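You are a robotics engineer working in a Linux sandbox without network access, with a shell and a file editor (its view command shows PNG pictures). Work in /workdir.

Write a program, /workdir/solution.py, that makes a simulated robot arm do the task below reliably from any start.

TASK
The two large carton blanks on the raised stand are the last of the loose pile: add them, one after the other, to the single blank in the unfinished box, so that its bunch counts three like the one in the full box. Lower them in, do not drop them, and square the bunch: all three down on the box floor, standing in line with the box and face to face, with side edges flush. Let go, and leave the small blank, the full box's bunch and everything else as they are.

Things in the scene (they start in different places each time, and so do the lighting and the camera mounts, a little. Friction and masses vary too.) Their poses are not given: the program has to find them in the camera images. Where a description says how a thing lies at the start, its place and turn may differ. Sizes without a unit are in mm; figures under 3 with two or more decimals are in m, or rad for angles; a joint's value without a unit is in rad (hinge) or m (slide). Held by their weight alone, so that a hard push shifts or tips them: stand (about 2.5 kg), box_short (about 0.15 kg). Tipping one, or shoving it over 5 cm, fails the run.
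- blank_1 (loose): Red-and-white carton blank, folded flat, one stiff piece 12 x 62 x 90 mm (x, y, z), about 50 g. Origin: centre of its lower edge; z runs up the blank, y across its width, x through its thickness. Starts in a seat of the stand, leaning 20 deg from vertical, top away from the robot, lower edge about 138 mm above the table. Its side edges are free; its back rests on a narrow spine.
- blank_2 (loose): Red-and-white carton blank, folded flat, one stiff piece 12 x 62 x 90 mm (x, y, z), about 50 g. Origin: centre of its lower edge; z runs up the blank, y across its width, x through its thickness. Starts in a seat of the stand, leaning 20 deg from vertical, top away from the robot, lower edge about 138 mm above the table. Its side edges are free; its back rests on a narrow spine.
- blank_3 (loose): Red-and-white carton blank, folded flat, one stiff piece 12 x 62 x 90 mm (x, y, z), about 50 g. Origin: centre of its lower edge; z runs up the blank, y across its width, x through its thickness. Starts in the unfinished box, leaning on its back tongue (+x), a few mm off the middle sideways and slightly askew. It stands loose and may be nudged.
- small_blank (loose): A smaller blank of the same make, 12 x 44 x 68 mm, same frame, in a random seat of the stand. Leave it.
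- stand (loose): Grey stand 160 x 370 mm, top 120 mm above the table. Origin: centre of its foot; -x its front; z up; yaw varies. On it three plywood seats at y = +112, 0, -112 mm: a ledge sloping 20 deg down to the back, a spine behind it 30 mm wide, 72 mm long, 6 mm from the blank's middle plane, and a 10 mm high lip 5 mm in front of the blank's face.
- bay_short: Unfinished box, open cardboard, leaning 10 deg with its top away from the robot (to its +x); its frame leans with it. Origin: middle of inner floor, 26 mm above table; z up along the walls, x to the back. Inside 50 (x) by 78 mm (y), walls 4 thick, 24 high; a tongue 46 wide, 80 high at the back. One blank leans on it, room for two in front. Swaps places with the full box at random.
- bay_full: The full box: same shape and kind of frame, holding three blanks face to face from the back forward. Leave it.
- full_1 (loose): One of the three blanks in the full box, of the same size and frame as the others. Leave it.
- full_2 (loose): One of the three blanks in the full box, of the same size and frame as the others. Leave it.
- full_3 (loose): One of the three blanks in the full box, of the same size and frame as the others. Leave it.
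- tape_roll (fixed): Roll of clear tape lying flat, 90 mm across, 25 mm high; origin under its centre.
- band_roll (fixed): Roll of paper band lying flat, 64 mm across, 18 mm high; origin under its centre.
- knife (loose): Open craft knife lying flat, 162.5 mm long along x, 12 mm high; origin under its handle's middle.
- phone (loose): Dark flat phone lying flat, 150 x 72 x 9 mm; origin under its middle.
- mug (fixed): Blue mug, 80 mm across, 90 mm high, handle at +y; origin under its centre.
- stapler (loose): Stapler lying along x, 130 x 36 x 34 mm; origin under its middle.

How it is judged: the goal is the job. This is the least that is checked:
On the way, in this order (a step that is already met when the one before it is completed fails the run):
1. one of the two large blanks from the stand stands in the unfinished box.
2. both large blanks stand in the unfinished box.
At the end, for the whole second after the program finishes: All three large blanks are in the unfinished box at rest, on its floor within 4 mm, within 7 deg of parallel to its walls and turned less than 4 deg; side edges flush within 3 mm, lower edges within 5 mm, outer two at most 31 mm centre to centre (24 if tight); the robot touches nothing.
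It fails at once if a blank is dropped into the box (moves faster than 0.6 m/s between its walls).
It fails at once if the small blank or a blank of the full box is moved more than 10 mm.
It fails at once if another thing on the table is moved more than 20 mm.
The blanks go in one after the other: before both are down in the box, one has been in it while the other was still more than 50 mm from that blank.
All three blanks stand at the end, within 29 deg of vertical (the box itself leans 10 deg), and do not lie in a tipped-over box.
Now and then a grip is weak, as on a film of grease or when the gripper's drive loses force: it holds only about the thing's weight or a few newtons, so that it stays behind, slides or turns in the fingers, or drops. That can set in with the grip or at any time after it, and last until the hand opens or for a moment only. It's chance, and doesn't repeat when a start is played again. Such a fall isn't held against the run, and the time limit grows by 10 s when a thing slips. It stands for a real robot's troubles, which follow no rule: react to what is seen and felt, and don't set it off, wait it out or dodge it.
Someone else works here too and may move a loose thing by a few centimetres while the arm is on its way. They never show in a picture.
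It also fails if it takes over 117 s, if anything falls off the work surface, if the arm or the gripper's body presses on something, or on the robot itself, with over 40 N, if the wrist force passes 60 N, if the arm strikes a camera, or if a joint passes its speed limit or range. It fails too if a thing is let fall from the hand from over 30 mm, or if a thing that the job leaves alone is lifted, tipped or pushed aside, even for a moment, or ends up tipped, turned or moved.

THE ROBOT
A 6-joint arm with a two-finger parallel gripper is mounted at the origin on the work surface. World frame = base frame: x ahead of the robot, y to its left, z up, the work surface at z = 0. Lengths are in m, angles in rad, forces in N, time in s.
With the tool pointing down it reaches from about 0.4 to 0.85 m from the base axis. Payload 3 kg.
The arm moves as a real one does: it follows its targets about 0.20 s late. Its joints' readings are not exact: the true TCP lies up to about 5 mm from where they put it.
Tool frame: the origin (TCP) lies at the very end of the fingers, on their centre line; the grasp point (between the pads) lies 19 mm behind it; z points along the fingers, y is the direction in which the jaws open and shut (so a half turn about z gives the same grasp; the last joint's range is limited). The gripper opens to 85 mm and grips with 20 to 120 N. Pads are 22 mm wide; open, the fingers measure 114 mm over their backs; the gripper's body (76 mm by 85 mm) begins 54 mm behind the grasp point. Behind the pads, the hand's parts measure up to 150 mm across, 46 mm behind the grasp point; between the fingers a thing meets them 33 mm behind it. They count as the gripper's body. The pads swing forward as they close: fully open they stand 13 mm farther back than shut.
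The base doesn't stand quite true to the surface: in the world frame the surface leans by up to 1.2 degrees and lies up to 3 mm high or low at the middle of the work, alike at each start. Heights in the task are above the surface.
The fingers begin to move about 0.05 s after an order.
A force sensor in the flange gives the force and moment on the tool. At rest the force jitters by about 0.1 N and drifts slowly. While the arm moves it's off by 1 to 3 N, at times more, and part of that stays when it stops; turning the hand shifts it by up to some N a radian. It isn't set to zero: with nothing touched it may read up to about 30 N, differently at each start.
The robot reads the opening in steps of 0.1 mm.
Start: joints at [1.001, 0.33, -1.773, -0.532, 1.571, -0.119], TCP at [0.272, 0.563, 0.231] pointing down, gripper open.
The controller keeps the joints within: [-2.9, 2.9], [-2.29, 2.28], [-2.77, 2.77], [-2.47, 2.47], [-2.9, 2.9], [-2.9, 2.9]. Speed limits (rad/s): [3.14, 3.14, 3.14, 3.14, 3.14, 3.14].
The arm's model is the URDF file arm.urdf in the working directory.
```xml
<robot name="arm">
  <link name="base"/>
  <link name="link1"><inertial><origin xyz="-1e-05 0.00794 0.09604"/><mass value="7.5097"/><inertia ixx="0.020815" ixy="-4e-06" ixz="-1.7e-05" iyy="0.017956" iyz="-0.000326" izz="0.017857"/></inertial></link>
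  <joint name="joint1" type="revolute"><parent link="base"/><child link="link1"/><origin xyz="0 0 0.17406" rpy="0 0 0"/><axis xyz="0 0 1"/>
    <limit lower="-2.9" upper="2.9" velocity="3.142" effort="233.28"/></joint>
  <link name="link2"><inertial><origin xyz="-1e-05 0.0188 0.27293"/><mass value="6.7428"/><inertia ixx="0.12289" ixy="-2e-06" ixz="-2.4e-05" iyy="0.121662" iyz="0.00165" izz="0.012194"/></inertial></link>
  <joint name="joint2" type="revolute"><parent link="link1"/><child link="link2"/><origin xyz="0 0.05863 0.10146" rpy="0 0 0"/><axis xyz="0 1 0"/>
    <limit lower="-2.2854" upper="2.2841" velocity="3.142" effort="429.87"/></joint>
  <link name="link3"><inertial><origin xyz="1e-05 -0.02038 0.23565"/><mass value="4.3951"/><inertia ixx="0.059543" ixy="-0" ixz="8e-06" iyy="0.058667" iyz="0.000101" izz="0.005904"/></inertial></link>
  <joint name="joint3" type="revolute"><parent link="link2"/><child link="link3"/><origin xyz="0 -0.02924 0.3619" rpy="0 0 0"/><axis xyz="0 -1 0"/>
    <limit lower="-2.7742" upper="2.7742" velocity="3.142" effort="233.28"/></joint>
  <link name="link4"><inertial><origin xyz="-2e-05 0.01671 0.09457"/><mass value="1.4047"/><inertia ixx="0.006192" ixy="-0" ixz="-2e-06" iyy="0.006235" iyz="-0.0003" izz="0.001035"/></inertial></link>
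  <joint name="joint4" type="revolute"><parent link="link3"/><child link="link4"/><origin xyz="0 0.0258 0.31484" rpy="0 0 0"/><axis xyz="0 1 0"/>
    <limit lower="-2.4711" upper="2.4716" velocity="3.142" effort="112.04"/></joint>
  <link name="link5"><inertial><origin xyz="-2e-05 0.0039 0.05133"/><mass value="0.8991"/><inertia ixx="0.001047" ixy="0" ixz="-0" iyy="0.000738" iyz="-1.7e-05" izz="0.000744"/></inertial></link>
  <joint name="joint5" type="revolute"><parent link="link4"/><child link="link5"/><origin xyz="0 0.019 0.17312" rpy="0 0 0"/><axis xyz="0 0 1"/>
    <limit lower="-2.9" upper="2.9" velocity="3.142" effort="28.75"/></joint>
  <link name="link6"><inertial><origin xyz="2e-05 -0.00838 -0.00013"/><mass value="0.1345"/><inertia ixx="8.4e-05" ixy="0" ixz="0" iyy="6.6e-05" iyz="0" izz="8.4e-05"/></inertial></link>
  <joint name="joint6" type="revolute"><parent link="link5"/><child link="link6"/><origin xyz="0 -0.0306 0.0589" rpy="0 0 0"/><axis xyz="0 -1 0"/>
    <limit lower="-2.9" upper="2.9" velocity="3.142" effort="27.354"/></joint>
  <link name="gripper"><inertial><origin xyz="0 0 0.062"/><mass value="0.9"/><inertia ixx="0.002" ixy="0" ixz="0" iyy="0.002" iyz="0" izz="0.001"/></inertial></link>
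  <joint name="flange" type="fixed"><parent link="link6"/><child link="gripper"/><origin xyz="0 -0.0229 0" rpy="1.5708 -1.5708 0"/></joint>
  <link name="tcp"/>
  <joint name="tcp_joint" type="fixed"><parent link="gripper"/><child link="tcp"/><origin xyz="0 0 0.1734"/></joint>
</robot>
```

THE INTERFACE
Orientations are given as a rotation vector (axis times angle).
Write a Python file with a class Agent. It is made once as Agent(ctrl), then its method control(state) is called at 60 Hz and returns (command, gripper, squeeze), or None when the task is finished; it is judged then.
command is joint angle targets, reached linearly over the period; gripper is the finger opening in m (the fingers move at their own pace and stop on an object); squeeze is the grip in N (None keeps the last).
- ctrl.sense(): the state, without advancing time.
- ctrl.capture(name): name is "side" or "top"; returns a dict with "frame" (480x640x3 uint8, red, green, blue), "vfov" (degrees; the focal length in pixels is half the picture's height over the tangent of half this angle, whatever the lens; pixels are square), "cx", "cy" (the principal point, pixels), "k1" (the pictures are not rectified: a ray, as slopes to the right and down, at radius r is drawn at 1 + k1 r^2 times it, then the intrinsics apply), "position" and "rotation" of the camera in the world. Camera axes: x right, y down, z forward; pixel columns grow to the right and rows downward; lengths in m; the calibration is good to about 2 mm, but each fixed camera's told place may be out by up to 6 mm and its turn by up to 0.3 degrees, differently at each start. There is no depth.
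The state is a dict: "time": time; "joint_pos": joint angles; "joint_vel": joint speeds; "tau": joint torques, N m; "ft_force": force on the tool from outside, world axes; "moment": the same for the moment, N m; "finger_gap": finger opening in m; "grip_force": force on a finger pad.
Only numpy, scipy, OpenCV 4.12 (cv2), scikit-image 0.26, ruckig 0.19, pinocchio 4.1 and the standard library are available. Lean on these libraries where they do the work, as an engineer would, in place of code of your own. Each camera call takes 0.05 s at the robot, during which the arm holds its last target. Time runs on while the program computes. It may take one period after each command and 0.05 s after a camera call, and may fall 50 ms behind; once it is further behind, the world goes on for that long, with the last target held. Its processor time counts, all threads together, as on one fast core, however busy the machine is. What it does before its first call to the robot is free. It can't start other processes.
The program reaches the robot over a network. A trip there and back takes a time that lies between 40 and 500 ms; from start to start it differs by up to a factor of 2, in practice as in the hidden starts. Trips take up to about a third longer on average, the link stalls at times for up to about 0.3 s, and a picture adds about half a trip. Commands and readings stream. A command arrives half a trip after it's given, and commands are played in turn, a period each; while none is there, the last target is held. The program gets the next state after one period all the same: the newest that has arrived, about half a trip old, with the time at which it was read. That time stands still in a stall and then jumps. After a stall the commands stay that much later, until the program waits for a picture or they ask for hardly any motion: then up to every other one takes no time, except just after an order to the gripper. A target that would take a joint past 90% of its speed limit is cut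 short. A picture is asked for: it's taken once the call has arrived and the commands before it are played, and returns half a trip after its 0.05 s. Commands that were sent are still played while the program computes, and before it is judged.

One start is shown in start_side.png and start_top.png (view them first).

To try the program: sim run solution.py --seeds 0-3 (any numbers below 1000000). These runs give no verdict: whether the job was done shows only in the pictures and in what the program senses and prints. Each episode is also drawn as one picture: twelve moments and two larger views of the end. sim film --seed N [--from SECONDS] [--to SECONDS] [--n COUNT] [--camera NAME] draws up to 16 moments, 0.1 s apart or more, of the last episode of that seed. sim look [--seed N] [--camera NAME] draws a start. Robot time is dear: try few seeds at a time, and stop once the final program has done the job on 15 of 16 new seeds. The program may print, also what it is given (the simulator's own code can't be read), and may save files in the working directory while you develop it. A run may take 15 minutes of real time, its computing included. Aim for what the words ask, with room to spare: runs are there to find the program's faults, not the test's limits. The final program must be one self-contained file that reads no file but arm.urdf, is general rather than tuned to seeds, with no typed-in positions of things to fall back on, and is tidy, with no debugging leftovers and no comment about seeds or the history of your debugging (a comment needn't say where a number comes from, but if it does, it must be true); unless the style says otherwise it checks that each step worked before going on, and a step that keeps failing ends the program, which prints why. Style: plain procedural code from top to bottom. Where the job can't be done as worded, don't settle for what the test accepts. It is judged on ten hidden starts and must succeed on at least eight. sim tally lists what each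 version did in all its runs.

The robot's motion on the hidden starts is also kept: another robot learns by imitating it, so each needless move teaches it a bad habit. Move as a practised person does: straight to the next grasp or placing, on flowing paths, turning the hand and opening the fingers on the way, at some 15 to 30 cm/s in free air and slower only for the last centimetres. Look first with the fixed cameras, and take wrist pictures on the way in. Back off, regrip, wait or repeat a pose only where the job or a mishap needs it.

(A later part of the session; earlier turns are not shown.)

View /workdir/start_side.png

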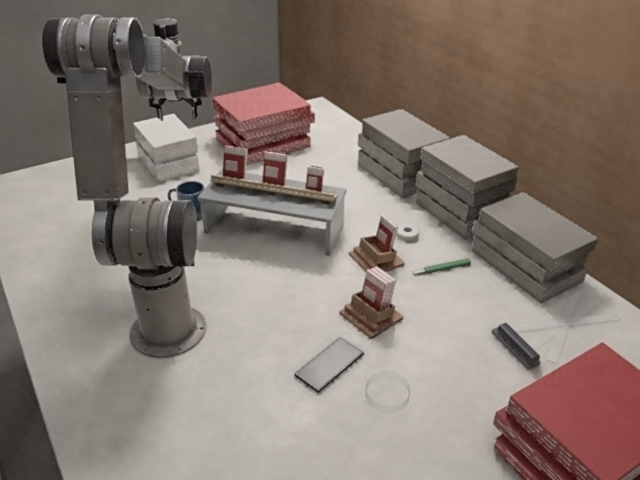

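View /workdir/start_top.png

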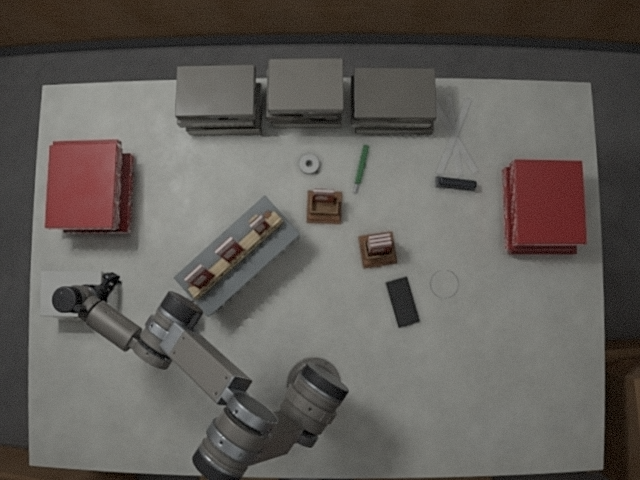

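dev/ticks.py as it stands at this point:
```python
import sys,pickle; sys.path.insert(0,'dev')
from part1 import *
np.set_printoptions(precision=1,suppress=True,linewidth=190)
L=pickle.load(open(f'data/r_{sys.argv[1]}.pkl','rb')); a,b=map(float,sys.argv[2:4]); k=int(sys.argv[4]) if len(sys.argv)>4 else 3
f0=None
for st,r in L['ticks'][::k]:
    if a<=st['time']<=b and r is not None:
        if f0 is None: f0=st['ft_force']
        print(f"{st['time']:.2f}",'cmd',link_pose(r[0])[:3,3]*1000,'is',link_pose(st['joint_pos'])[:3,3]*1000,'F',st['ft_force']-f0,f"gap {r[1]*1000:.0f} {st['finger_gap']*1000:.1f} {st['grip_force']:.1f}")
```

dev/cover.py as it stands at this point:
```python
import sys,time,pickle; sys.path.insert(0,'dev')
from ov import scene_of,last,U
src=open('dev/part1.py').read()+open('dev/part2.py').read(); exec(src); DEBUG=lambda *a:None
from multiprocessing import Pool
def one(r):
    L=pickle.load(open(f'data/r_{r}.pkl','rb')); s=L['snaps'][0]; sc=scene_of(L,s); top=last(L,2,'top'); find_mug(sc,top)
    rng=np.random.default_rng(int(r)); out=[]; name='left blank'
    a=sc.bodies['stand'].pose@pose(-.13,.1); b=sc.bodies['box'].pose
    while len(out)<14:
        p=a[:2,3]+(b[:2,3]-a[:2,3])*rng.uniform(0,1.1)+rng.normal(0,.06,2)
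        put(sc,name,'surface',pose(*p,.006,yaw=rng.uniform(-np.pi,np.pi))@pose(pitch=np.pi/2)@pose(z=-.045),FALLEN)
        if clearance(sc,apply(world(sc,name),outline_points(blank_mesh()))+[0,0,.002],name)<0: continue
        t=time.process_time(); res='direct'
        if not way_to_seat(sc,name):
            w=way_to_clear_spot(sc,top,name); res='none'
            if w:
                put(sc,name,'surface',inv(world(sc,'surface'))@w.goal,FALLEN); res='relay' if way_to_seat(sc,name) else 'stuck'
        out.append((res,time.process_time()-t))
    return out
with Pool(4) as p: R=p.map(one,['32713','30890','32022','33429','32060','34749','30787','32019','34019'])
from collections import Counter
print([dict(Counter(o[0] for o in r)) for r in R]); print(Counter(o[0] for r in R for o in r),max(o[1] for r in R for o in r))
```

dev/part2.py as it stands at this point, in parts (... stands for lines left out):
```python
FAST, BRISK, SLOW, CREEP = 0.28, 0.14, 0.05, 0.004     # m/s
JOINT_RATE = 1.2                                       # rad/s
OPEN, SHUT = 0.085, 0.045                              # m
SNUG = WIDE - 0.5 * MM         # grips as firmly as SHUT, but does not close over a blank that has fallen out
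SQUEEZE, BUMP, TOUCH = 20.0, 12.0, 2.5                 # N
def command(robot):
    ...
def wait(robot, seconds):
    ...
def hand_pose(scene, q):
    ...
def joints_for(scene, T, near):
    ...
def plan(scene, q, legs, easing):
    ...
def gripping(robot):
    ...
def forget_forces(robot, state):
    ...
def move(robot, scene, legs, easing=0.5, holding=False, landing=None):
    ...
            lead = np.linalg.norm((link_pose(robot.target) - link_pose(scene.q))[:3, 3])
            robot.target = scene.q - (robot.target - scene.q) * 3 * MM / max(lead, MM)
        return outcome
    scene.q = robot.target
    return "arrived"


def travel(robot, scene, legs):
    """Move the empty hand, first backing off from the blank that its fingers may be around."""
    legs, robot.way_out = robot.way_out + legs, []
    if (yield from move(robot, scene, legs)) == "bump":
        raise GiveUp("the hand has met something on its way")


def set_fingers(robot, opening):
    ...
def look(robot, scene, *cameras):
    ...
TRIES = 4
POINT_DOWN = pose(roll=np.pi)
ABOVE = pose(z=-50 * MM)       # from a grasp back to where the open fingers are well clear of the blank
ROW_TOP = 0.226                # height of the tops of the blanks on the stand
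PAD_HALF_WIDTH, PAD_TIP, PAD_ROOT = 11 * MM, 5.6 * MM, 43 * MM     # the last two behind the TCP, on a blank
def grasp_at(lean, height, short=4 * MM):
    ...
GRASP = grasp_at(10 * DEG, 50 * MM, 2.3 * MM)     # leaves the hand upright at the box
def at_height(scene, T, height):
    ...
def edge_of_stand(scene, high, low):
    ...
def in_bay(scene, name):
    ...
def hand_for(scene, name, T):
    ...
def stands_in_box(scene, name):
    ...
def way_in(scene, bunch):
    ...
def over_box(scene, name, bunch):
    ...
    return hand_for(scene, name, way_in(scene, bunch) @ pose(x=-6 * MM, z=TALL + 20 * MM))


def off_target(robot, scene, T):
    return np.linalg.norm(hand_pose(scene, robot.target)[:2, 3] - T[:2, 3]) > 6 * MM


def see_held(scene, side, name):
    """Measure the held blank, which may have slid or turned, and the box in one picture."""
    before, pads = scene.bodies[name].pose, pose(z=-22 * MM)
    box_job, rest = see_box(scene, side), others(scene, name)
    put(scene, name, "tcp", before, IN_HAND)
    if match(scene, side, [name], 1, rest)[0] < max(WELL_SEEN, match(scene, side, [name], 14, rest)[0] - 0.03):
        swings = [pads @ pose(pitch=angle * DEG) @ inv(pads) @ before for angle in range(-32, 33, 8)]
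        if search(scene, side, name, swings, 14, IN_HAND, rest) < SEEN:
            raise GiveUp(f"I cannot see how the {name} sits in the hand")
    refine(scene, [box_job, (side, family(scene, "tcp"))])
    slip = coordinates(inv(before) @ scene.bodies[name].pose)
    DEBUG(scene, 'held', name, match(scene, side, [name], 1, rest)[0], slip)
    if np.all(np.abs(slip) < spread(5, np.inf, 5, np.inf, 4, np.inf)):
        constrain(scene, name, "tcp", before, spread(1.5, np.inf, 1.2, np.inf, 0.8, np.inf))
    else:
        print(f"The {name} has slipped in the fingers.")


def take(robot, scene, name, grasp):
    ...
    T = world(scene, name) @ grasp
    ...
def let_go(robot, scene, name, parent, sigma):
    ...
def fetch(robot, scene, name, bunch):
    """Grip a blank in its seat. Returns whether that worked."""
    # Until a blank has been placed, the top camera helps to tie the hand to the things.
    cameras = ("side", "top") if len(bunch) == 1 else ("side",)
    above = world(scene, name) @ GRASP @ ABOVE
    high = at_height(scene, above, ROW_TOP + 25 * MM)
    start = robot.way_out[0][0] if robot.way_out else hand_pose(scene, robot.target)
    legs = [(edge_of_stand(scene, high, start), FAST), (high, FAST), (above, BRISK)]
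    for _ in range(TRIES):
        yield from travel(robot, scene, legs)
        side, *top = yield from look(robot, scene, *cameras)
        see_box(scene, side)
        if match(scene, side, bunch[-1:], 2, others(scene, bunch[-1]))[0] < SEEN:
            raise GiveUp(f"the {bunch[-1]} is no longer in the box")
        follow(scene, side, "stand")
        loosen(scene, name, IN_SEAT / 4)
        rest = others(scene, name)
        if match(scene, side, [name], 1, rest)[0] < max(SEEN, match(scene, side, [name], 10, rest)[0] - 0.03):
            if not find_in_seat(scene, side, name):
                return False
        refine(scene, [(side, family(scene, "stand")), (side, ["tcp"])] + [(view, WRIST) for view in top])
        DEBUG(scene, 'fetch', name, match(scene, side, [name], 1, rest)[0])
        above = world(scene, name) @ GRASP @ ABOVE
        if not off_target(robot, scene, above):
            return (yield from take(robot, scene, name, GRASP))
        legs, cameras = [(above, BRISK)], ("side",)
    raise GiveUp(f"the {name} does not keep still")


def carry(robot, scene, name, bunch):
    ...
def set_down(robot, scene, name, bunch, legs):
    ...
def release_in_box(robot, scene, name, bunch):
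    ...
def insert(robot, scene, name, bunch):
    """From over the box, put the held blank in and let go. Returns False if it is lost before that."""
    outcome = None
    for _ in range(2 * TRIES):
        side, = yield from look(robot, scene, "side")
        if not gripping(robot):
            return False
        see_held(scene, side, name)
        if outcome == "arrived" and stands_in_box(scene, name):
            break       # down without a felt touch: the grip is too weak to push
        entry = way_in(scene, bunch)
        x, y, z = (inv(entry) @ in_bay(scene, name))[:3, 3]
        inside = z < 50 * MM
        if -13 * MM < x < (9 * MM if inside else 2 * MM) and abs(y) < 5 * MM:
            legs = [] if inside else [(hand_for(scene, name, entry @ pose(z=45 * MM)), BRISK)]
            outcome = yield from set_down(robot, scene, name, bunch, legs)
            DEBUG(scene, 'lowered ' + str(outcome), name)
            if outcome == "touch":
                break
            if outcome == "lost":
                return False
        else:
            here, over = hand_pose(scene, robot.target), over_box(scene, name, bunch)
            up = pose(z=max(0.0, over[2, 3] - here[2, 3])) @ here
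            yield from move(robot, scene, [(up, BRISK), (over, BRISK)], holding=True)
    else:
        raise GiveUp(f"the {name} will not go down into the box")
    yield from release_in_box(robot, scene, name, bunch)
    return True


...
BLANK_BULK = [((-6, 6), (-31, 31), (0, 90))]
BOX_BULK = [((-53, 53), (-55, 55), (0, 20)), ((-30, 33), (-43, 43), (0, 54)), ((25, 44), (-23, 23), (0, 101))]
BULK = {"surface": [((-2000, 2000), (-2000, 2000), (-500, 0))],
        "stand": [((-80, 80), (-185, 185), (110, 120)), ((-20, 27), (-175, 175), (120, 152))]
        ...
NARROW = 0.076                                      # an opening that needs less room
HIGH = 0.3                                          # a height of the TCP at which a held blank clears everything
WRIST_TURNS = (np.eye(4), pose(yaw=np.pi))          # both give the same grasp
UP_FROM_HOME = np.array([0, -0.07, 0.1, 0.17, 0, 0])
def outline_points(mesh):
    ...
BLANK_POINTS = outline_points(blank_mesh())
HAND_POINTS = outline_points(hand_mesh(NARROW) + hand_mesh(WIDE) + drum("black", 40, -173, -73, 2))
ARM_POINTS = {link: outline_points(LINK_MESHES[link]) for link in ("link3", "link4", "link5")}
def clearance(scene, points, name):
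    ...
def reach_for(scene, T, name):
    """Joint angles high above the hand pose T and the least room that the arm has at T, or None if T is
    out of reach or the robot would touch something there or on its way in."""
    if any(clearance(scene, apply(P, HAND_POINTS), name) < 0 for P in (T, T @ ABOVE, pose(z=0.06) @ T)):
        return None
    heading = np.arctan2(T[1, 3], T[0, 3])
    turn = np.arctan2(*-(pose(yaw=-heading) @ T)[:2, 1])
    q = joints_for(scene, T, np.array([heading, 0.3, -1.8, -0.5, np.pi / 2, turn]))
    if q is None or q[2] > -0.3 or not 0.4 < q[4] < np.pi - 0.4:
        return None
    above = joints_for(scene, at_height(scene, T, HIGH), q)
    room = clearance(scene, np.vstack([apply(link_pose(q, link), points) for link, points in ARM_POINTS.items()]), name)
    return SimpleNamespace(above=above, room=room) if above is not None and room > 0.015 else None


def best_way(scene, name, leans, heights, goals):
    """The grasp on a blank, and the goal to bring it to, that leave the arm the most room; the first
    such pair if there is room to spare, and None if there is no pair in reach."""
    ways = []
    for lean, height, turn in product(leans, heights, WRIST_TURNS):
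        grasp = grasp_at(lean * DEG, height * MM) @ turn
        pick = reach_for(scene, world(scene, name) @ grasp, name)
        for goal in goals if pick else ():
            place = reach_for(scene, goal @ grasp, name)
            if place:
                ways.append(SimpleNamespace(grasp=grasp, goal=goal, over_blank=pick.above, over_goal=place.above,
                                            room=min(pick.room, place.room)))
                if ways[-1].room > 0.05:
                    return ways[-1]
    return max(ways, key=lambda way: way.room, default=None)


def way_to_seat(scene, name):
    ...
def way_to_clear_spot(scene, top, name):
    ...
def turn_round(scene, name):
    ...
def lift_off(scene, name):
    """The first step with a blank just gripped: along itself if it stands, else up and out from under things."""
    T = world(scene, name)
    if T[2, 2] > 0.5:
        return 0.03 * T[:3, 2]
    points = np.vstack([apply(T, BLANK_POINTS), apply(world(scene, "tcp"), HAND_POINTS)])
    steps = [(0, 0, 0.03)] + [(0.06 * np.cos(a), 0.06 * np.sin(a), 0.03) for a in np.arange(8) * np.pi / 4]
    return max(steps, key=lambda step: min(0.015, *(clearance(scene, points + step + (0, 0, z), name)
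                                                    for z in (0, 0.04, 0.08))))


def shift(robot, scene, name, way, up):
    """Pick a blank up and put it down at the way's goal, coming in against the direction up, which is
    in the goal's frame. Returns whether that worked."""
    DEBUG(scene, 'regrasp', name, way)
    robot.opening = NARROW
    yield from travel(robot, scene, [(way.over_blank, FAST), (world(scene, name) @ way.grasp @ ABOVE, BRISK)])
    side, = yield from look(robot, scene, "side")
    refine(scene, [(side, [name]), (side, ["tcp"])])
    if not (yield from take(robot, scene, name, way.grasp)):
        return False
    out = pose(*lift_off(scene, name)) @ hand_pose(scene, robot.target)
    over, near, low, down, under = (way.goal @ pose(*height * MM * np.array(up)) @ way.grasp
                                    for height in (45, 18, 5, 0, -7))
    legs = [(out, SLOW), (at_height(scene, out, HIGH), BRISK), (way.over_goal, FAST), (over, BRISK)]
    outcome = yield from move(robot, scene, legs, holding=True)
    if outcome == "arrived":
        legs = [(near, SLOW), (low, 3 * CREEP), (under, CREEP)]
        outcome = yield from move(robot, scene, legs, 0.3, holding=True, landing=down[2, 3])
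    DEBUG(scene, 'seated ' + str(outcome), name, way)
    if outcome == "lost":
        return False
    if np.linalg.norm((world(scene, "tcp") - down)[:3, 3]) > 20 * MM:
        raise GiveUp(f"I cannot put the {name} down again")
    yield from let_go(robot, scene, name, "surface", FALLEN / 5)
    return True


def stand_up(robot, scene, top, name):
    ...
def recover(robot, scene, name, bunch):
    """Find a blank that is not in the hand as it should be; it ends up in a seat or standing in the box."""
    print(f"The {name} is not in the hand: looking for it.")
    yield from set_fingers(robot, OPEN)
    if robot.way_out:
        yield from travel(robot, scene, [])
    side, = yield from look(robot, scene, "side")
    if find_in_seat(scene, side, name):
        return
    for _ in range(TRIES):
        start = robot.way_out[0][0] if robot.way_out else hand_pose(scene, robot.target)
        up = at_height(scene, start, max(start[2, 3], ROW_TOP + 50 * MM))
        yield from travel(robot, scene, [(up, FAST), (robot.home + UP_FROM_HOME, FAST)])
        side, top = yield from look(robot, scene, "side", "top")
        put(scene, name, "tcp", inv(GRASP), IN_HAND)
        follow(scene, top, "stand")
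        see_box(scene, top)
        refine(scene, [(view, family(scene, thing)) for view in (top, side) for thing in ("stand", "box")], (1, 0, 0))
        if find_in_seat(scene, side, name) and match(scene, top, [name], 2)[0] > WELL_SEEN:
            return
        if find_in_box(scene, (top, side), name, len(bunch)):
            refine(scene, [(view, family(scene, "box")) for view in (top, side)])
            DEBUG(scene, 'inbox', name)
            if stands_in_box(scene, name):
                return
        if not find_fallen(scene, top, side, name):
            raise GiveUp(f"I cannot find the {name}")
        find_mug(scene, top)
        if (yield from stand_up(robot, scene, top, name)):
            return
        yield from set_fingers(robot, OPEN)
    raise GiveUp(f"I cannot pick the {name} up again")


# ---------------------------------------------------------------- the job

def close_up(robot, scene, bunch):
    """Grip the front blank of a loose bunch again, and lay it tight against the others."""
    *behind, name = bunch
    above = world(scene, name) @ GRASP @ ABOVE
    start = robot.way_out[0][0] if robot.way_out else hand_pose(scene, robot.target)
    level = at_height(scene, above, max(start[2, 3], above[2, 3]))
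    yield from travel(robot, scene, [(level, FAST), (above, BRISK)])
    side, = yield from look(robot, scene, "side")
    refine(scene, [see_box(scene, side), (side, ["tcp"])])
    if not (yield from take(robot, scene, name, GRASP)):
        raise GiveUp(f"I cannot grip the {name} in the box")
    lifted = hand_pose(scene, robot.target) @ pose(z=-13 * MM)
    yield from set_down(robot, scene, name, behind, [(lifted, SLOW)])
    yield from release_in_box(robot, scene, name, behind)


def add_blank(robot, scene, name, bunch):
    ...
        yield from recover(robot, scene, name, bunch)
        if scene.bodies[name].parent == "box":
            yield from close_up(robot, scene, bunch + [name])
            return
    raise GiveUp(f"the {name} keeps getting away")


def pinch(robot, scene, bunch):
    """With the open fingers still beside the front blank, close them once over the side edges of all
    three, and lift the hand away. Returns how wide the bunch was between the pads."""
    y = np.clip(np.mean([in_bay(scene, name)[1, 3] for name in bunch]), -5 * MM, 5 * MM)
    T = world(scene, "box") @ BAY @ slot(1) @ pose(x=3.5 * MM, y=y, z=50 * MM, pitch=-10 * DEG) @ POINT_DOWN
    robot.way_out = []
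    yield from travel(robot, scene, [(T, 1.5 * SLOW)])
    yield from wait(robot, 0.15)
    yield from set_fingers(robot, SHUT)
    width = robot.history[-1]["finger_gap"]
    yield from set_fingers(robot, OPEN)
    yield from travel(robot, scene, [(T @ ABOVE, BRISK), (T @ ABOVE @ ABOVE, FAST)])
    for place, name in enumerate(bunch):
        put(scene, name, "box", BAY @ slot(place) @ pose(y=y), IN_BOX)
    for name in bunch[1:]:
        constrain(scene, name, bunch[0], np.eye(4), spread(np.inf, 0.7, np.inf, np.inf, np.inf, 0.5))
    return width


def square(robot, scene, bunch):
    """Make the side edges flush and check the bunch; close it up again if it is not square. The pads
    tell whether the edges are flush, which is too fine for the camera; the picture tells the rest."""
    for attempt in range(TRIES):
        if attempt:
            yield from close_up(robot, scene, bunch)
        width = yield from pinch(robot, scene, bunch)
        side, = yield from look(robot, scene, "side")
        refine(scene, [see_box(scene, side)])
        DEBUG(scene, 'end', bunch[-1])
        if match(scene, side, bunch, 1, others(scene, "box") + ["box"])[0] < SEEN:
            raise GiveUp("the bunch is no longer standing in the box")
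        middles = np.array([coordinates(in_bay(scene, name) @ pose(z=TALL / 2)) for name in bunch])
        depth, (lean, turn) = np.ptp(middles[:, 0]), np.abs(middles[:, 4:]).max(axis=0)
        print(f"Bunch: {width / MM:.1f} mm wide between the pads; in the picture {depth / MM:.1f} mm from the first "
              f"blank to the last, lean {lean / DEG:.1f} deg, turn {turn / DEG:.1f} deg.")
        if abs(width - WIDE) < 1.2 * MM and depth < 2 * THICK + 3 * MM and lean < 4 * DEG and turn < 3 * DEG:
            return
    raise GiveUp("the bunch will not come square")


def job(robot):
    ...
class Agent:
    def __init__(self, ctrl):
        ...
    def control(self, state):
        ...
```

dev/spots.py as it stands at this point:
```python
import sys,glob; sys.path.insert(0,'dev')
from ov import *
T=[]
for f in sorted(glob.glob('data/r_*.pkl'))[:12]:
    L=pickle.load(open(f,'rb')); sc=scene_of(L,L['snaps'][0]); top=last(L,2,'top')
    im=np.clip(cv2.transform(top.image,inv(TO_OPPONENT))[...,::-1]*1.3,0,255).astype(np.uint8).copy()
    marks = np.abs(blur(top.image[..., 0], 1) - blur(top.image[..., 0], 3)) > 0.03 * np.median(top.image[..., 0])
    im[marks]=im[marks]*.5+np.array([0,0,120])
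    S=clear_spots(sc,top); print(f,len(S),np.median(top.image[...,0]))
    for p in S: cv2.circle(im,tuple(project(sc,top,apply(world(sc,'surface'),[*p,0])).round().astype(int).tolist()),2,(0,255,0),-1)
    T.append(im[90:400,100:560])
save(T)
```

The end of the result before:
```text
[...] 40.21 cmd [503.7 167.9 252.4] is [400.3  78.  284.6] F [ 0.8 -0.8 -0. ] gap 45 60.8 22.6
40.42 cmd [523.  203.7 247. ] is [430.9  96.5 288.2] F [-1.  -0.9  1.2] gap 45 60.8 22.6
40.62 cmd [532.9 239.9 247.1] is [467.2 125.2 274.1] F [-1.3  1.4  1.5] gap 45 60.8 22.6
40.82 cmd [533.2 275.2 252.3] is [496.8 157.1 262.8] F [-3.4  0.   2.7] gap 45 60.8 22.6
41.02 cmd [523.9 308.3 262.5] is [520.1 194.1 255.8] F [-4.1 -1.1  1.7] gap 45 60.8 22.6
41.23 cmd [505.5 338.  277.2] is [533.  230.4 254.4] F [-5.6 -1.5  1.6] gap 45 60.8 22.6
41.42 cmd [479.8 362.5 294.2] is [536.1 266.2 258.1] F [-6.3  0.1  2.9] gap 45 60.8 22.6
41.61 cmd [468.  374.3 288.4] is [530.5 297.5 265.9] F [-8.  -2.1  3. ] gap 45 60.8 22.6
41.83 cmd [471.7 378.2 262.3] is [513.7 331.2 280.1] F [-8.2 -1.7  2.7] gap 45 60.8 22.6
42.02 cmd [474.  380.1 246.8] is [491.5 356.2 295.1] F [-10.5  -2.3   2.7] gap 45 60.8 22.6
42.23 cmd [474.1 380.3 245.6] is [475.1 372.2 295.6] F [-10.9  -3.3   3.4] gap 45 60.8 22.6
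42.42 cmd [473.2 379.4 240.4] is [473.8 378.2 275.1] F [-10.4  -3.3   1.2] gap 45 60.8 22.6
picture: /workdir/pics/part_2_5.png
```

```bash
cd /workdir; python dev/ticks.py 32060 41.8 45 2 | tail -32; python - <<'E'
import pickle,numpy as np
L=pickle.load(open('/workdir/data/r_32060.pkl','rb'))
F=np.array([t[0]['ft_force'] for t in L['ticks']]); T=np.array([t[0]['time'] for t in L['ticks']]); n=np.linalg.norm(F-F[0],axis=1); i=np.argsort(-n)[:5]; print(T[i],n[i])
E
```

View /workdir/pics/part_2_5.png

```text
41.83 cmd [471.7 378.2 262.3] is [513.7 331.2 280.1] F [0. 0. 0.] gap 45 60.8 22.6
41.85 cmd [472.3 378.7 258.4] is [511.1 334.8 282. ] F [-0.9 -0.3  0.4] gap 45 60.8 22.6
41.88 cmd [472.8 379.1 254.9] is [507.4 339.4 284.7] F [-0.5 -0.1  0.3] gap 45 60.8 22.6
41.90 cmd [473.3 379.5 251.9] is [505.5 341.7 286.1] F [-0.9  0.3 -0.5] gap 45 60.8 22.6
41.94 cmd [473.6 379.8 249.6] is [500.5 347.2 289.5] F [-0.8 -0.3  0.1] gap 45 60.8 22.6
41.98 cmd [473.8 380.  247.9] is [496.5 351.4 292.1] F [-1.4  0.   0. ] gap 45 60.8 22.6
42.02 cmd [474.  380.1 246.8] is [491.5 356.2 295.1] F [-2.3 -0.5  0. ] gap 45 60.8 22.6
42.05 cmd [474.1 380.2 246.1] is [487.7 359.7 296.9] F [-1.3 -1.4  0.7] gap 45 60.8 22.6
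42.09 cmd [474.1 380.3 245.8] is [483.4 363.5 298.4] F [-2.2 -1.4  0.5] gap 45 60.8 22.6
42.12 cmd [474.1 380.3 245.7] is [480.5 366.2 298.8] F [-2.5 -2.   0.3] gap 45 60.8 22.6
42.16 cmd [474.2 380.3 245.6] is [478.2 368.5 298.5] F [-2.8 -1.6  0.6] gap 45 60.8 22.6
42.19 cmd [474.2 380.3 245.6] is [476.4 370.5 297.4] F [-2.1 -1.2  0.7] gap 45 60.8 22.6
42.23 cmd [474.1 380.3 245.6] is [475.1 372.2 295.6] F [-2.7 -1.6  0.8] gap 45 60.8 22.6
42.26 cmd [474.1 380.3 245.5] is [474.2 373.6 293.1] F [-3.  -1.   0.1] gap 45 60.8 22.6
42.29 cmd [474.1 380.2 245.1] is [473.8 374.8 290.2] F [-3.4 -2.6 -0.4] gap 45 60.8 22.6
42.33 cmd [473.9 380.1 244.4] is [473.6 375.9 286.9] F [-3.2 -1.3  0.1] gap 45 60.8 22.6
42.36 cmd [473.7 379.9 243.3] is [473.7 376.8 283.2] F [-2.3 -1.1 -0.1] gap 45 60.8 22.6
42.39 cmd [473.5 379.6 241.9] is [473.7 377.6 279.2] F [-1.8 -1.9 -0.8] gap 45 60.8 22.6
42.42 cmd [473.2 379.4 240.4] is [473.8 378.2 275.1] F [-2.2 -1.6 -1.4] gap 45 60.8 22.6
42.45 cmd [472.8 379.1 238.8] is [473.8 378.6 271.9] F [-2.5 -2.  -1.2] gap 45 60.8 22.6
[42.4833 36.075  36.075  36.1    36.0833] [43.26972945 24.50883179 24.50883179 18.09240774 17.66428127]
```

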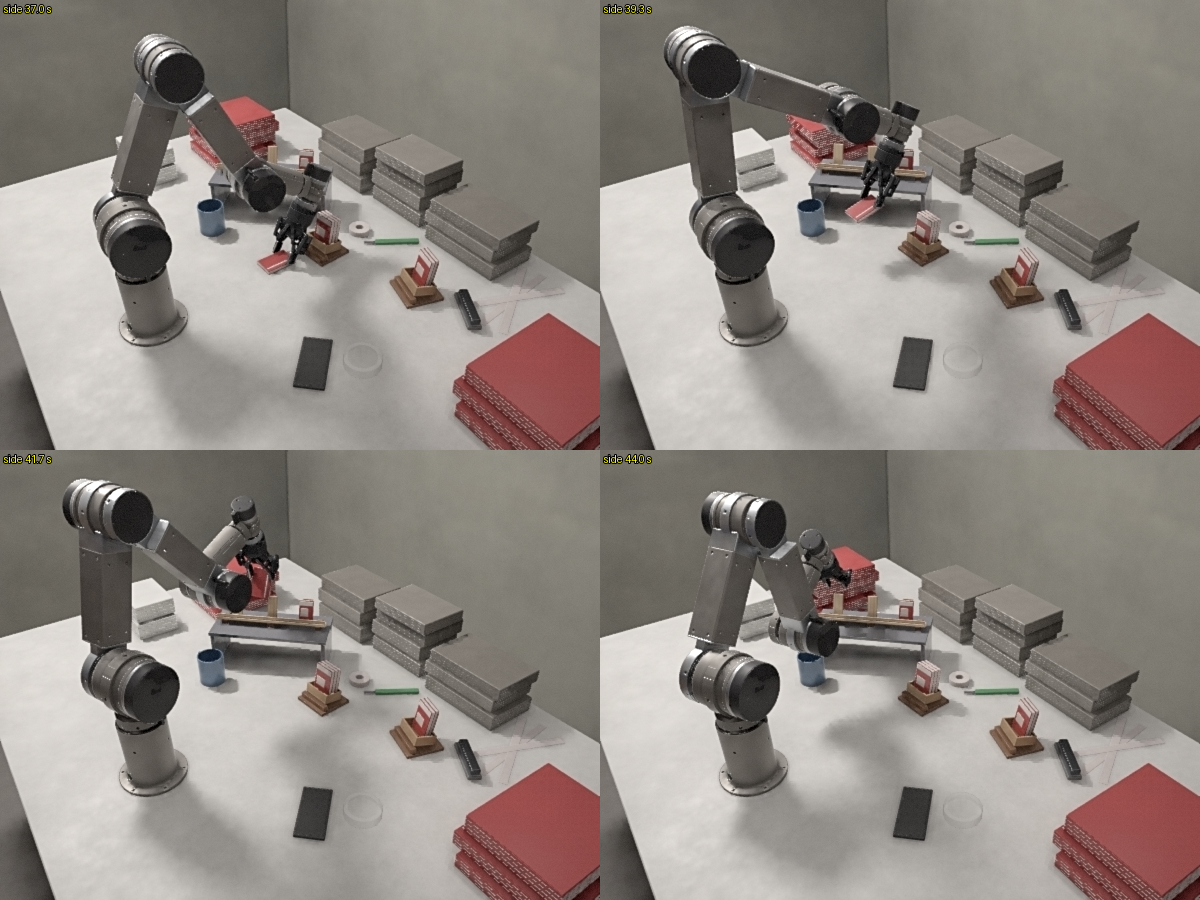

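```bash
cd /workdir; python - <<'E'
s=open('dev/part2.py').read()
a=s.index('def see_held('); b=s.index('def take(')
s=s[:a]+'''def see_held(scene, side, name, other_jobs=()):
    """Measure the held blank, which may have slid or turned. Returns whether it could be seen."""
    before, pads, rest = scene.bodies[name].pose, pose(z=-22 * MM), others(scene, name)
    put(scene, name, "tcp", before, IN_HAND)
    if match(scene, side, [name], 1, rest)[0] < max(WELL_SEEN, match(scene, side, [name], 14, rest)[0] - 0.03):
        swings = [pads @ pose(pitch=angle * DEG) @ inv(pads) @ before for angle in range(-48, 49, 8)]
        if search(scene, side, name, swings, 14, IN_HAND, rest) < SEEN:
            scene.bodies[name].pose = before
            return False
    refine(scene, [*other_jobs, (side, family(scene, "tcp"))])
    slip = coordinates(inv(before) @ scene.bodies[name].pose)
    DEBUG(scene, 'held', name, match(scene, side, [name], 1, rest)[0], slip)
    if np.all(np.abs(slip) < spread(5, np.inf, 5, np.inf, 4, np.inf)):
        constrain(scene, name, "tcp", before, spread(1.5, np.inf, 1.2, np.inf, 0.8, np.inf))
    else:
        print(f"The {name} has slipped in the fingers.")
    return True


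'''+s[b:]
s=s.replace('''        see_held(scene, side, name)
''','''        if not see_held(scene, side, name, [see_box(scene, side)]):
            raise GiveUp(f"I cannot see how the {name} sits in the hand")
''')
a=s.index('    if any(clearance(scene, apply(P, HAND_POINTS)'); b=s.index('def best_way(')
s=s[:a]+'''    path = (T, T @ ABOVE, at_height(scene, T, HIGH))
    if any(clearance(scene, apply(P, HAND_POINTS), name) < 0 for P in (*path, pose(z=0.06) @ T)):
        return None
    heading = np.arctan2(T[1, 3], T[0, 3])
    turn = np.arctan2(*-(pose(yaw=-heading) @ T)[:2, 1])
    joints = [np.array([heading, 0.3, -1.8, -0.5, np.pi / 2, turn])]
    for P in path:
        q = joints_for(scene, P, joints[-1])
        if q is None or q[2] > -0.4 or not 0.4 < q[4] < np.pi - 0.4:
            return None
        joints.append(q)
    arm = np.vstack([apply(link_pose(joints[1], link), points) for link, points in ARM_POINTS.items()])
    room = clearance(scene, arm, name)
    return SimpleNamespace(above=joints[-1], room=room) if room > 0.015 else None


'''+s[b:]
a=s.index('    over, near, low, down, under = (way.goal'); b=s.index('    if outcome == "arrived":\n        legs = [(near, SLOW)')
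s=s[:a]+'''    if (yield from move(robot, scene, [(out, SLOW), (at_height(scene, out, HIGH), BRISK)], holding=True)) == "bump":
        raise GiveUp(f"the {name} has caught on something")
    side, = yield from look(robot, scene, "side")
    if not gripping(robot):
        return False
    see_held(scene, side, name)
    over, near, low, down, under = (way.goal @ pose(*height * MM * np.array(up)) @ inv(scene.bodies[name].pose)
                                    for height in (45, 18, 5, 0, -7))
    middle = (robot.target + way.over_goal) / 2
    raised = joints_for(scene, at_height(scene, hand_pose(scene, middle), HIGH), middle)
    legs = [(middle if raised is None else raised, FAST), (way.over_goal, FAST), (over, BRISK)]
    outcome = yield from move(robot, scene, legs, holding=True)
'''+s[b:]
open('dev/part2.py','w').write(s)
E
OPENBLAS_NUM_THREADS=1 python dev/cover.py; cat dev/part1.py dev/part2.py dev/shim.py dev/inject.py > try.py; sim run try.py --seeds 0,5,8
```

```text
[{'direct': 9, 'relay': 5}, {'none': 8, 'relay': 6}, {'direct': 10, 'relay': 2, 'none': 2}, {'relay': 5, 'none': 6, 'direct': 3}, {'direct': 8, 'relay': 4, 'none': 2}, {'direct': 8, 'none': 2, 'relay': 4}, {'none': 3, 'direct': 8, 'relay': 3}, {'direct': 7, 'none': 4, 'relay': 3}, {'none': 6, 'relay': 7, 'direct': 1}]
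Counter({'direct': 54, 'relay': 39, 'none': 33}) 1.5955092119999996
seed 0: ran (26.42 s, 5.11 s of it while the program computed)
  peaks (forces smoothed over 0.04 s; joint_speed as a share of its limit): {'wrist_N': 10.62, 'joint_speed': 0.22}
  printed:
    4.4 fetch 0.93 [-0.9  0.8 49.7 -0.1 -0.1  0.3] stand [ 13.9 361.2  40.5] box [-23.3 -18.6 -16.6]
    The left blank is not in the hand: looking for it.
    14.7 fallen [[0.98, 0.98], [0.98, -0.17], [0.98, 0.73], [0.33, 0.04]] [599.  112.7   4.9  -0.2   1.7 -11.7]
    regrasp [  0.3   0.   62.  180.  -55.    0. ] [504.5 454.7 185.4   2.6 -70.2  38. ] [ 0.   0.8 -0.5  0.9  1.7  0.2] [ 0.6  0.5 -2.  -1.5  1.6 -0.1] 0.07706134367740669
    Stopped: the hand's path would leave the arm's reach.
    weak ticks 3 of 156
    data/r_32713.pkl
seed 5: ran (40.05 s, 4.01 s of it while the program computed)
  peaks (forces smoothed over 0.04 s; joint_speed as a share of its limit): {'wrist_N': 10.39, 'joint_speed': 0.22}
  printed:
    4.3 fetch 0.92 [-3.1  1.8 46.  -0.3 -0.1  0.2] stand [-21.9 280.8  45.6] box [  66.7 -295.2  -16.9]
    11.1 held 0.97 slip [ 0.9  0.1 -1.3 -0.  -0.2 -0.5] bay [ -4.2   3.5 109.9  -0.2  -0.2  -0.7]
    15.0 lowered touch [ 7.9  3.   0.5 -0.  -0.   0. ] hand [-0.4  0.1 -1.3  0.1 -0.2 -0.5] box [  66.2 -294.9  -17.1]
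    18.9 fetch 0.94 [-0.  -1.1 50.5 -0.3  0.2  0.4] stand [-22.4 281.9  45.5] box [  66.5 -294.7  -17.1]
    The right blank is not in the hand: looking for it.
    24.6 fetch 0.94 [-0.9 -0.5 50.1 -0.6  0.9  1. ] stand [-22.4 282.2  45.5] box [  66.6 -294.6  -17.1]
    30.4 held 0.95 slip [ 0.1  0.1 -0.3 -0.   0.8 -0.3] bay [-18.5   4.1 108.8  -0.1   0.8  -1.4]
    34.2 lowered touch [-4.1  2.   0.9 -0.  -0.   0. ] hand [-0.7  0.1 -0.3  0.   0.7 -0.3] box [  67.8 -295.2  -16.4]
    38.0 end back blank [18.6  2.4  0.   0.   0.6 -0.5]
    38.0 end left blank [ 7.5  2.4  0.   0.   0.4 -0.3]
    38.0 end right blank [-3.7  2.4 -0.  -0.  -0.1 -0.8]
    box [  69.2 -295.9   -0.3   -0.1   -0.3  -15.5]
    Bunch: 61.8 mm wide between the pads; in the picture 22.9 mm from the first blank to the last, lean 0.6 deg, turn 0.8 deg.
    Done.
    weak ticks 44 of 968
    data/r_32060.pkl
seed 8: ran (32.49 s, 6.29 s of it while the program computed)
  peaks (forces smoothed over 0.04 s; joint_speed as a share of its limit): {'wrist_N': 12.17, 'joint_speed': 0.24}
  printed:
    4.7 fetch 0.98 [ 0.7 -1.8 51.1  0.   0.1  0.2] stand [-103.   199.5    7.9] box [ -37.9 -335.     9. ]
    11.0 held 0.98 slip [-0.2  0.1 -0.8  0.  -0.4 -0.3] bay [ -5.7  -3.1 109.5  -0.1  -0.3  -0. ]
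    15.3 lowered touch [ 8.  -2.8 -0.5 -0.  -0.  -0.1] hand [ 0.8  0.  -0.6  0.  -0.4 -0.3] box [ -37.6 -334.1    8.8]
    18.6 fetch 0.98 [-0.9 -0.7 51.7 -0.1 -0.3  0.3] stand [-102.9  200.2    7.9] box [ -37.7 -334.1    8.8]
    The right blank is not in the hand: looking for it.
    27.5 fallen [[0.96, 0.99], [0.94, 0.45], [0.95, 0.42], [0.3, -0.14]] [ 604.6   49.     5.5 -178.5    0.2   80.8]
    The right blank lies on its print, and can only be stood up with that to the other side.
    Stopped: the right blank lies where I cannot pick it up.
    weak ticks 5 of 544
    data/r_34019.pkl
seed 0 drawn, picture: /workdir/pics/film_49_0.png
seed 5 drawn, picture: /workdir/pics/film_49_5.png
seed 8 drawn, picture: /workdir/pics/film_49_8.png
3 run
```

```bash
cd /workdir; python - <<'E'
s=open('dev/part2.py').read()
s=s.replace('''    points = np.vstack([apply(T, BLANK_POINTS), apply(world(scene, "tcp"), HAND_POINTS)])
    steps = [(0, 0, 0.03)] + [(0.06 * np.cos(a), 0.06 * np.sin(a), 0.03) for a in np.arange(8) * np.pi / 4]
''','''    hand = world(scene, "tcp")
    points = np.vstack([apply(T, BLANK_POINTS), apply(hand, HAND_POINTS)])
    sideways = [(0.06 * np.cos(angle), 0.06 * np.sin(angle)) for angle in np.arange(8) * np.pi / 4]
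    steps = [(0, 0, 0.03)] + [(x, y, 0.03) for x, y in sideways
                              if joints_for(scene, pose(x, y, 0.15) @ hand, scene.q) is not None]
''')
s=s.replace('''    if (yield from move(robot, scene, [(out, SLOW), (at_height(scene, out, HIGH), BRISK)], holding=True)) == "bump":
''','''    legs = [(out, SLOW), (pose(z=0.1) @ out, BRISK), (way.over_blank, FAST)]
    if (yield from move(robot, scene, legs, holding=True)) == "bump":
''')
open('dev/part2.py','w').write(s)
E
cat dev/part1.py dev/part2.py dev/shim.py dev/inject.py > try.py; sim run try.py --seeds 0
```

```text
seed 0: ran (27.06 s, 5.31 s of it while the program computed)
  peaks (forces smoothed over 0.04 s; joint_speed as a share of its limit): {'wrist_N': 28.61, 'joint_speed': 0.22}
  printed:
    4.4 fetch 0.93 [-0.9  0.8 49.6 -0.1 -0.2  0.3] stand [ 13.8 361.2  40.5] box [-23.3 -18.5 -16.6]
    The left blank is not in the hand: looking for it.
    14.6 fallen [[0.89, 0.9], [0.91, -0.28], [0.63, 0.58], [0.53, -0.18]] [560.5 205.3   5.6 179.7   4.4  27.2]
    The left blank lies on its print, and can only be stood up with that to the other side.
    regrasp [  7.6   0.   20.  180.  -90.    0. ] [374.4 140.8   7.9  -0.2   0.7 -75. ] [ 0.2  0.1 -1.7 -0.2  1.5 -0.2] [ 0.2 -0.4 -2.2 -0.2  1.6  1.5] 0.05045129470250445
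    Stopped: the left blank has caught on something.
    weak ticks 0 of 197
    data/r_32713.pkl
seed 0 drawn, picture: /workdir/pics/film_50_0.png
1 run
```

```bash
cd /workdir; python dev/ticks.py 32713 23 27 5; sim film --seed 0 --from 22.5 --to 27 --n 4 --camera side
```

View /workdir/pics/film_50_0.png

```text
23.07 cmd [540.9 194.4  49.9] is [540.9 194.6  50.6] F [0. 0. 0.] gap 76 76.0 0.0
23.16 cmd [540.9 194.3  46. ] is [540.9 194.6  50.6] F [-0.5  0.3  0. ] gap 76 76.0 0.0
23.24 cmd [540.7 194.   37.4] is [540.9 194.6  50.6] F [-0.4  0.1  0.1] gap 76 76.0 0.0
23.32 cmd [540.3 193.5  26.2] is [540.9 194.6  50.6] F [-0.6  0.4 -0.1] gap 76 76.0 0.0
23.40 cmd [539.9 193.1  16. ] is [540.9 194.6  50.5] F [-0.2  0.4  0.1] gap 76 76.0 0.0
23.48 cmd [539.5 192.8   8.7] is [541.  194.6  49.8] F [-0.2  0.8  0.4] gap 76 76.0 0.0
23.57 cmd [539.3 192.6   4.2] is [541.  194.5  46.8] F [-0.1 -0.3  0. ] gap 76 76.0 0.0
23.66 cmd [539.1 192.5   1.7] is [540.9 194.3  40.9] F [-0.8 -0.  -0. ] gap 76 76.0 0.0
23.73 cmd [539.  192.5   0.9] is [540.6 194.1  33.3] F [-0.5  0.  -0.2] gap 76 76.0 0.0
23.81 cmd [539.  192.5   0.8] is [540.2 193.8  25. ] F [ 0.1  0.8 -0.3] gap 76 76.0 0.0
23.89 cmd [539.  192.5   0.8] is [539.8 193.5  16.6] F [-0.4  0.4 -1.1] gap 76 76.0 0.0
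24.00 cmd [539.  192.5   0.8] is [539.4 193.    8.6] F [-1.  -0.1 -0.6] gap 45 76.0 0.0
24.06 cmd [539.  192.5   0.8] is [539.3 192.6   5.8] F [-0.7  0.2 -1.5] gap 45 76.0 0.0
24.06 cmd [539.  192.5   0.8] is [539.3 192.6   5.8] F [-0.7  0.2 -1.5] gap 45 76.0 0.0
24.06 cmd [539.  192.5   0.8] is [539.3 192.6   5.8] F [-0.7  0.2 -1.5] gap 45 76.0 0.0
24.30 cmd [539.  192.5   0.8] is [539.1 192.4   1.4] F [-0.2 -0.  -0.2] gap 45 76.0 0.0
24.40 cmd [539.  192.5   0.8] is [539.1 192.4   1.1] F [-0.3 -0.2  0.2] gap 45 76.0 0.0
24.49 cmd [539.  192.5   0.8] is [539.1 192.4   0.9] F [-0.3  0.1  0.1] gap 45 74.6 0.0
24.57 cmd [539.  192.5   0.8] is [539.1 192.4   0.9] F [-0.3 -0.4  0.2] gap 45 63.2 0.0
24.66 cmd [539.  192.5   0.8] is [539.4 192.4   1.2] F [-0.9  0.9  4.9] gap 45 61.5 21.1
24.72 cmd [539.  192.5   0.8] is [539.4 192.4   1.2] F [-1.1  0.5  4.8] gap 45 61.5 21.1
24.81 cmd [538.6 192.5   1. ] is [539.4 192.4   1.2] F [-1.3  0.6  5. ] gap 45 61.5 21.1
24.89 cmd [537.2 192.5   1.7] is [539.4 192.4   1.2] F [-0.9  0.8  4.9] gap 45 61.5 21.1
24.97 cmd [534.7 192.5   3. ] is [539.4 192.4   1.2] F [-1.1  0.8  5.3] gap 45 61.5 21.1
25.07 cmd [531.2 192.5   4.8] is [539.4 192.4   1.2] F [-1.   0.5  5.1] gap 45 61.5 21.1
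25.16 cmd [527.5 192.5   6.6] is [539.4 192.4   1.2] F [-1.   0.4  5.1] gap 45 61.5 21.1
25.23 cmd [523.8 192.5   8.5] is [539.4 192.4   1.2] F [-1.   0.6  4.9] gap 45 61.5 21.1
25.32 cmd [520.  192.5  10.3] is [539.4 192.4   1.2] F [-0.8  1.   5. ] gap 45 61.5 21.1
picture: /workdir/pics/part_3_0.png
```

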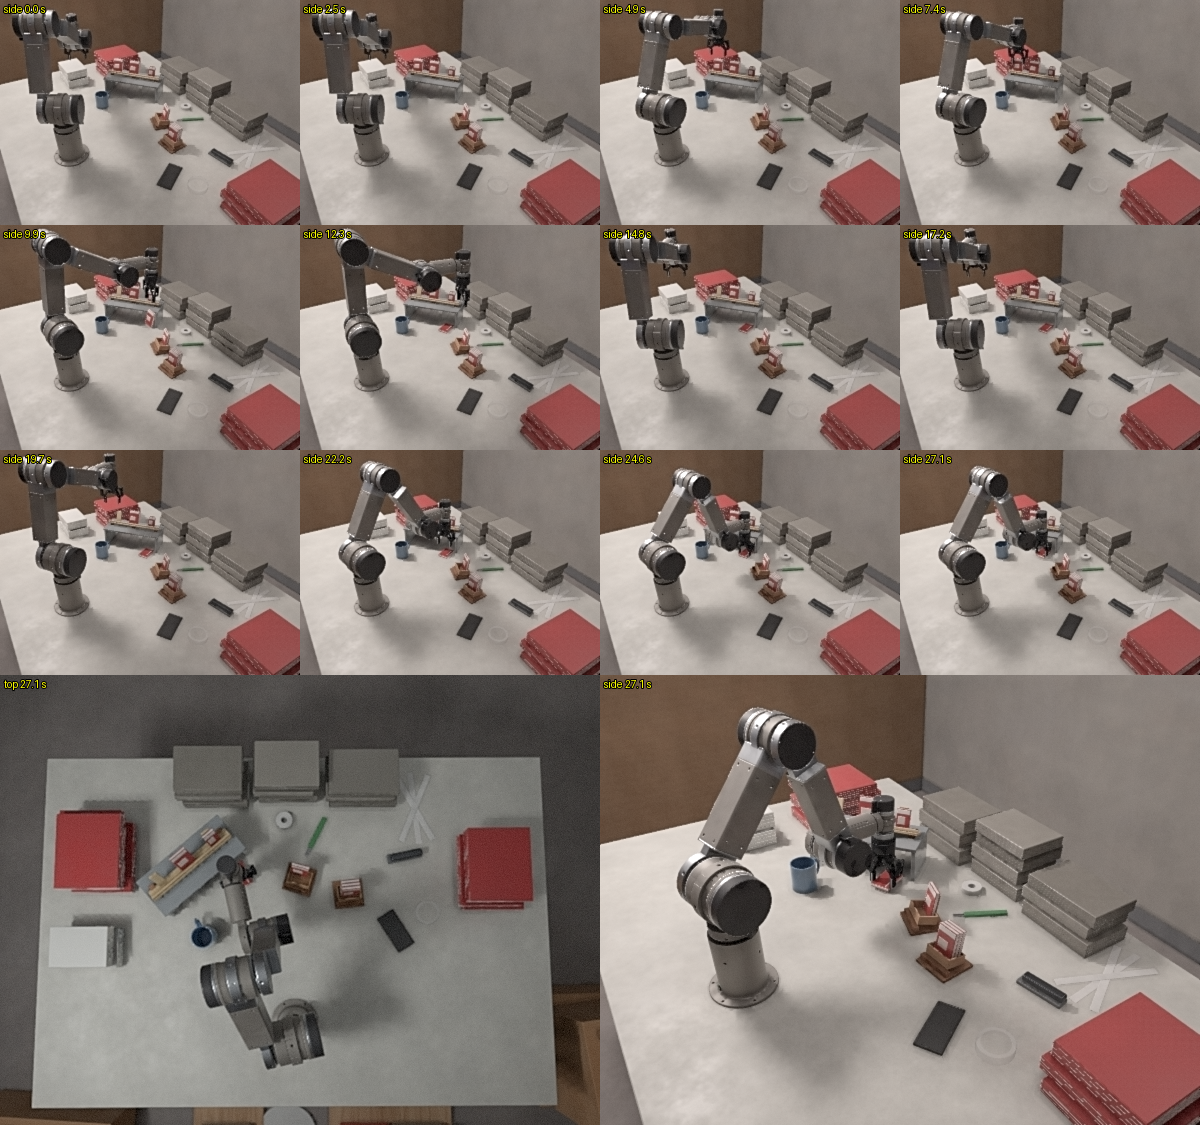

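```bash
cd /workdir; python - <<'E'
s=open('dev/part2.py').read()
s=s.replace('''    out = pose(*lift_off(scene, name)) @ hand_pose(scene, robot.target)
    legs = [(out, SLOW), (pose(z=0.1) @ out, BRISK), (way.over_blank, FAST)]
''','''    hand, (x, y, z) = hand_pose(scene, robot.target), lift_off(scene, name)
    legs = [(pose(*step) @ hand, BRISK) for step in ((0, 0, z / 2), (x, y, z), (x, y, z + 0.1))]
    legs.append((way.over_blank, FAST))
''')
open('dev/part2.py','w').write(s)
E
cat dev/part1.py dev/part2.py dev/shim.py dev/inject.py > try.py; sim run try.py --seeds 0
```

```text
seed 0: ran (65.27 s, 7.4 s of it while the program computed)
  peaks (forces smoothed over 0.04 s; joint_speed as a share of its limit): {'wrist_N': 16.79, 'joint_speed': 0.38}
  printed:
    4.5 fetch 0.92 [-0.9  0.7 49.6 -0.1 -0.1  0.3] stand [ 13.8 361.2  40.5] box [-23.4 -18.5 -16.6]
    The left blank is not in the hand: looking for it.
    14.8 fallen [[0.98, 0.98], [0.98, 0.93], [0.98, 0.91], [0.31, 0.01]] [608.4  77.5   3.9  -1.9   3.7 -19.9]
    regrasp [  1.3   0.   45.  180.  -60.    0. ] [504.4 454.7 185.4   2.7 -70.2  37.9] [-0.   0.7 -0.7  0.7  1.7  0.3] [ 0.6  0.5 -2.  -1.7  1.6 -0.1] 0.06295052484173969
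    27.4 held 0.96 slip [ 0.2  0.   0.1 -0.  -2.1  0.3] bay [-44.2 119.4 273.1  -7.1  81.  -10.7]
    seated touch [-0.3  0.5  3.7 -0.  -0.   0. ]
    37.3 fetch 0.93 [-0.9 -1.5 49.5 -0.6  0.2 -1. ] stand [ 14.1 360.7  40.6] box [-22.8 -19.1 -16.5]
    43.5 held 0.89 slip [-0.3  0.  -0.2 -0.   1.  -0.4] bay [ -5.6   5.3 111.4  -0.3   1.   -0.4]
    47.3 lowered touch [ 8.1  2.7  1.6  0.  -0.  -0. ] hand [-0.5  0.1 -0.2  0.1  0.8 -0.4] box [-22.5 -19.4 -16.7]
    50.5 fetch 0.93 [ 0.5 -0.7 49.2 -0.2  0.   0. ] stand [ 14.5 361.6  40.8] box [-22.5 -19.3 -16.7]
    55.8 held 0.89 slip [ 0.4  0.  -0.6 -0.  -0.3 -0.1] bay [-17.7   3.7 110.7  -0.1  -0.3  -0.3]
    59.5 lowered touch [-4.   0.2  2.   0.  -0.  -0. ] hand [-0.   0.  -0.5  0.  -0.3 -0.1] box [-21.5 -19.5 -16.6]
    63.2 end back blank [18.8  2.2  0.1 -0.   0.  -0.4]
    63.2 end left blank [ 7.3  2.2 -0.   0.   0.  -0.3]
    63.2 end right blank [-4.   2.  -0.1  0.  -0.3 -0.5]
    box [-19.4 -19.5  -0.3  -0.3  -0.1 -16.4]
    Bunch: 61.8 mm wide between the pads; in the picture 23.1 mm from the first blank to the last, lean 0.3 deg, turn 0.5 deg.
    Done.
    weak ticks 7 of 1476
    data/r_32713.pkl
seed 0 drawn, picture: /workdir/pics/film_51_0.png
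1 run
```

```bash
cd /workdir; python - <<'E'
s=open('dev/part2.py').read()
a=s.index('def close_up('); b=s.index('def pinch(')
s=s[:a]+'''def take_up_again(robot, scene, name):
    """Grip a blank that stands loose in the box and lift it off the floor. Returns whether it is held."""
    above = world(scene, name) @ GRASP @ ABOVE
    start = way_start(robot, scene)
    yield from travel(robot, scene, [(at_height(scene, above, max(start[2, 3], above[2, 3])), FAST), (above, BRISK)])
    side, = yield from look(robot, scene, "side")
    refine(scene, [see_box(scene, side), (side, ["tcp"])])
    if not (yield from take(robot, scene, name, GRASP)):
        return False
    lifted = hand_pose(scene, robot.target) @ pose(z=-14 * MM)
    return (yield from move(robot, scene, [(lifted, SLOW)], holding=True)) != "lost"


def add_blank(robot, scene, name, bunch):
    """Lay a blank against the bunch, from its seat or from where it stands in the box."""
    for _ in range(TRIES):
        if scene.bodies[name].parent == "box":
            held = yield from take_up_again(robot, scene, name)
        else:
            held = (yield from fetch(robot, scene, name, bunch)) and (yield from carry(robot, scene, name, bunch))
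        if held and (yield from insert(robot, scene, name, bunch)):
            return
        yield from recover(robot, scene, name, bunch)
    raise GiveUp(f"the {name} keeps getting away")


'''+s[b:]
s=s.replace('yield from close_up(robot, scene, bunch)','yield from add_blank(robot, scene, bunch[-1], bunch[:-1])')
s=s.replace('robot.way_out[0][0] if robot.way_out else hand_pose(scene, robot.target)','way_start(robot, scene)')
s=s.replace('''def travel(robot''','''def way_start(robot, scene):
    """Where the empty hand will be once it has backed off from the blank that its fingers may be around."""
    return robot.way_out[0][0] if robot.way_out else hand_pose(scene, robot.target)


def travel(robot''').replace('"""Move the empty hand, first backing off from the blank that its fingers may be around."""','"""Move the empty hand, first backing off if it has to."""')
open('dev/part2.py','w').write(s)
import glob,pickle,numpy as np
from collections import Counter
for f in sorted(glob.glob('data/r_*.pkl')):
    L=pickle.load(open(f,'rb'))
    c=Counter((round(t[0]['finger_gap']*1e3,1),round(t[0]['grip_force'])) for t in L['ticks'] if t[1] and abs(t[1][1]-.0615)<1e-5)
    print(f,c.most_common(6))
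E
```

```text
data/r_30787.pkl []
data/r_30890.pkl []
data/r_31146.pkl [((61.6, 22), 268), ((61.7, 10), 246), ((64.5, 0), 15), ((62.2, 2), 1), ((63.7, 0), 1), ((64.2, 0), 1)]
data/r_31683.pkl [((61.6, 22), 402)]
data/r_32019.pkl [((61.6, 22), 343)]
data/r_32022.pkl []
data/r_32060.pkl [((61.6, 22), 196), ((61.6, 20), 162), ((61.5, 22), 24), ((61.6, 21), 6)]
data/r_32713.pkl [((61.6, 22), 361)]
data/r_32821.pkl [((61.6, 20), 295), ((61.6, 21), 177), ((61.5, 22), 31), ((61.6, 22), 21), ((61.4, 28), 5), ((61.9, 5), 2)]
data/r_33429.pkl []
data/r_34019.pkl [((61.6, 22), 211)]
data/r_34489.pkl [((61.6, 22), 186), ((61.6, 21), 156), ((61.7, 22), 144)]
data/r_34673.pkl [((61.6, 22), 417), ((61.6, 21), 160)]
data/r_34749.pkl [((61.6, 22), 244), ((61.6, 21), 185)]
```

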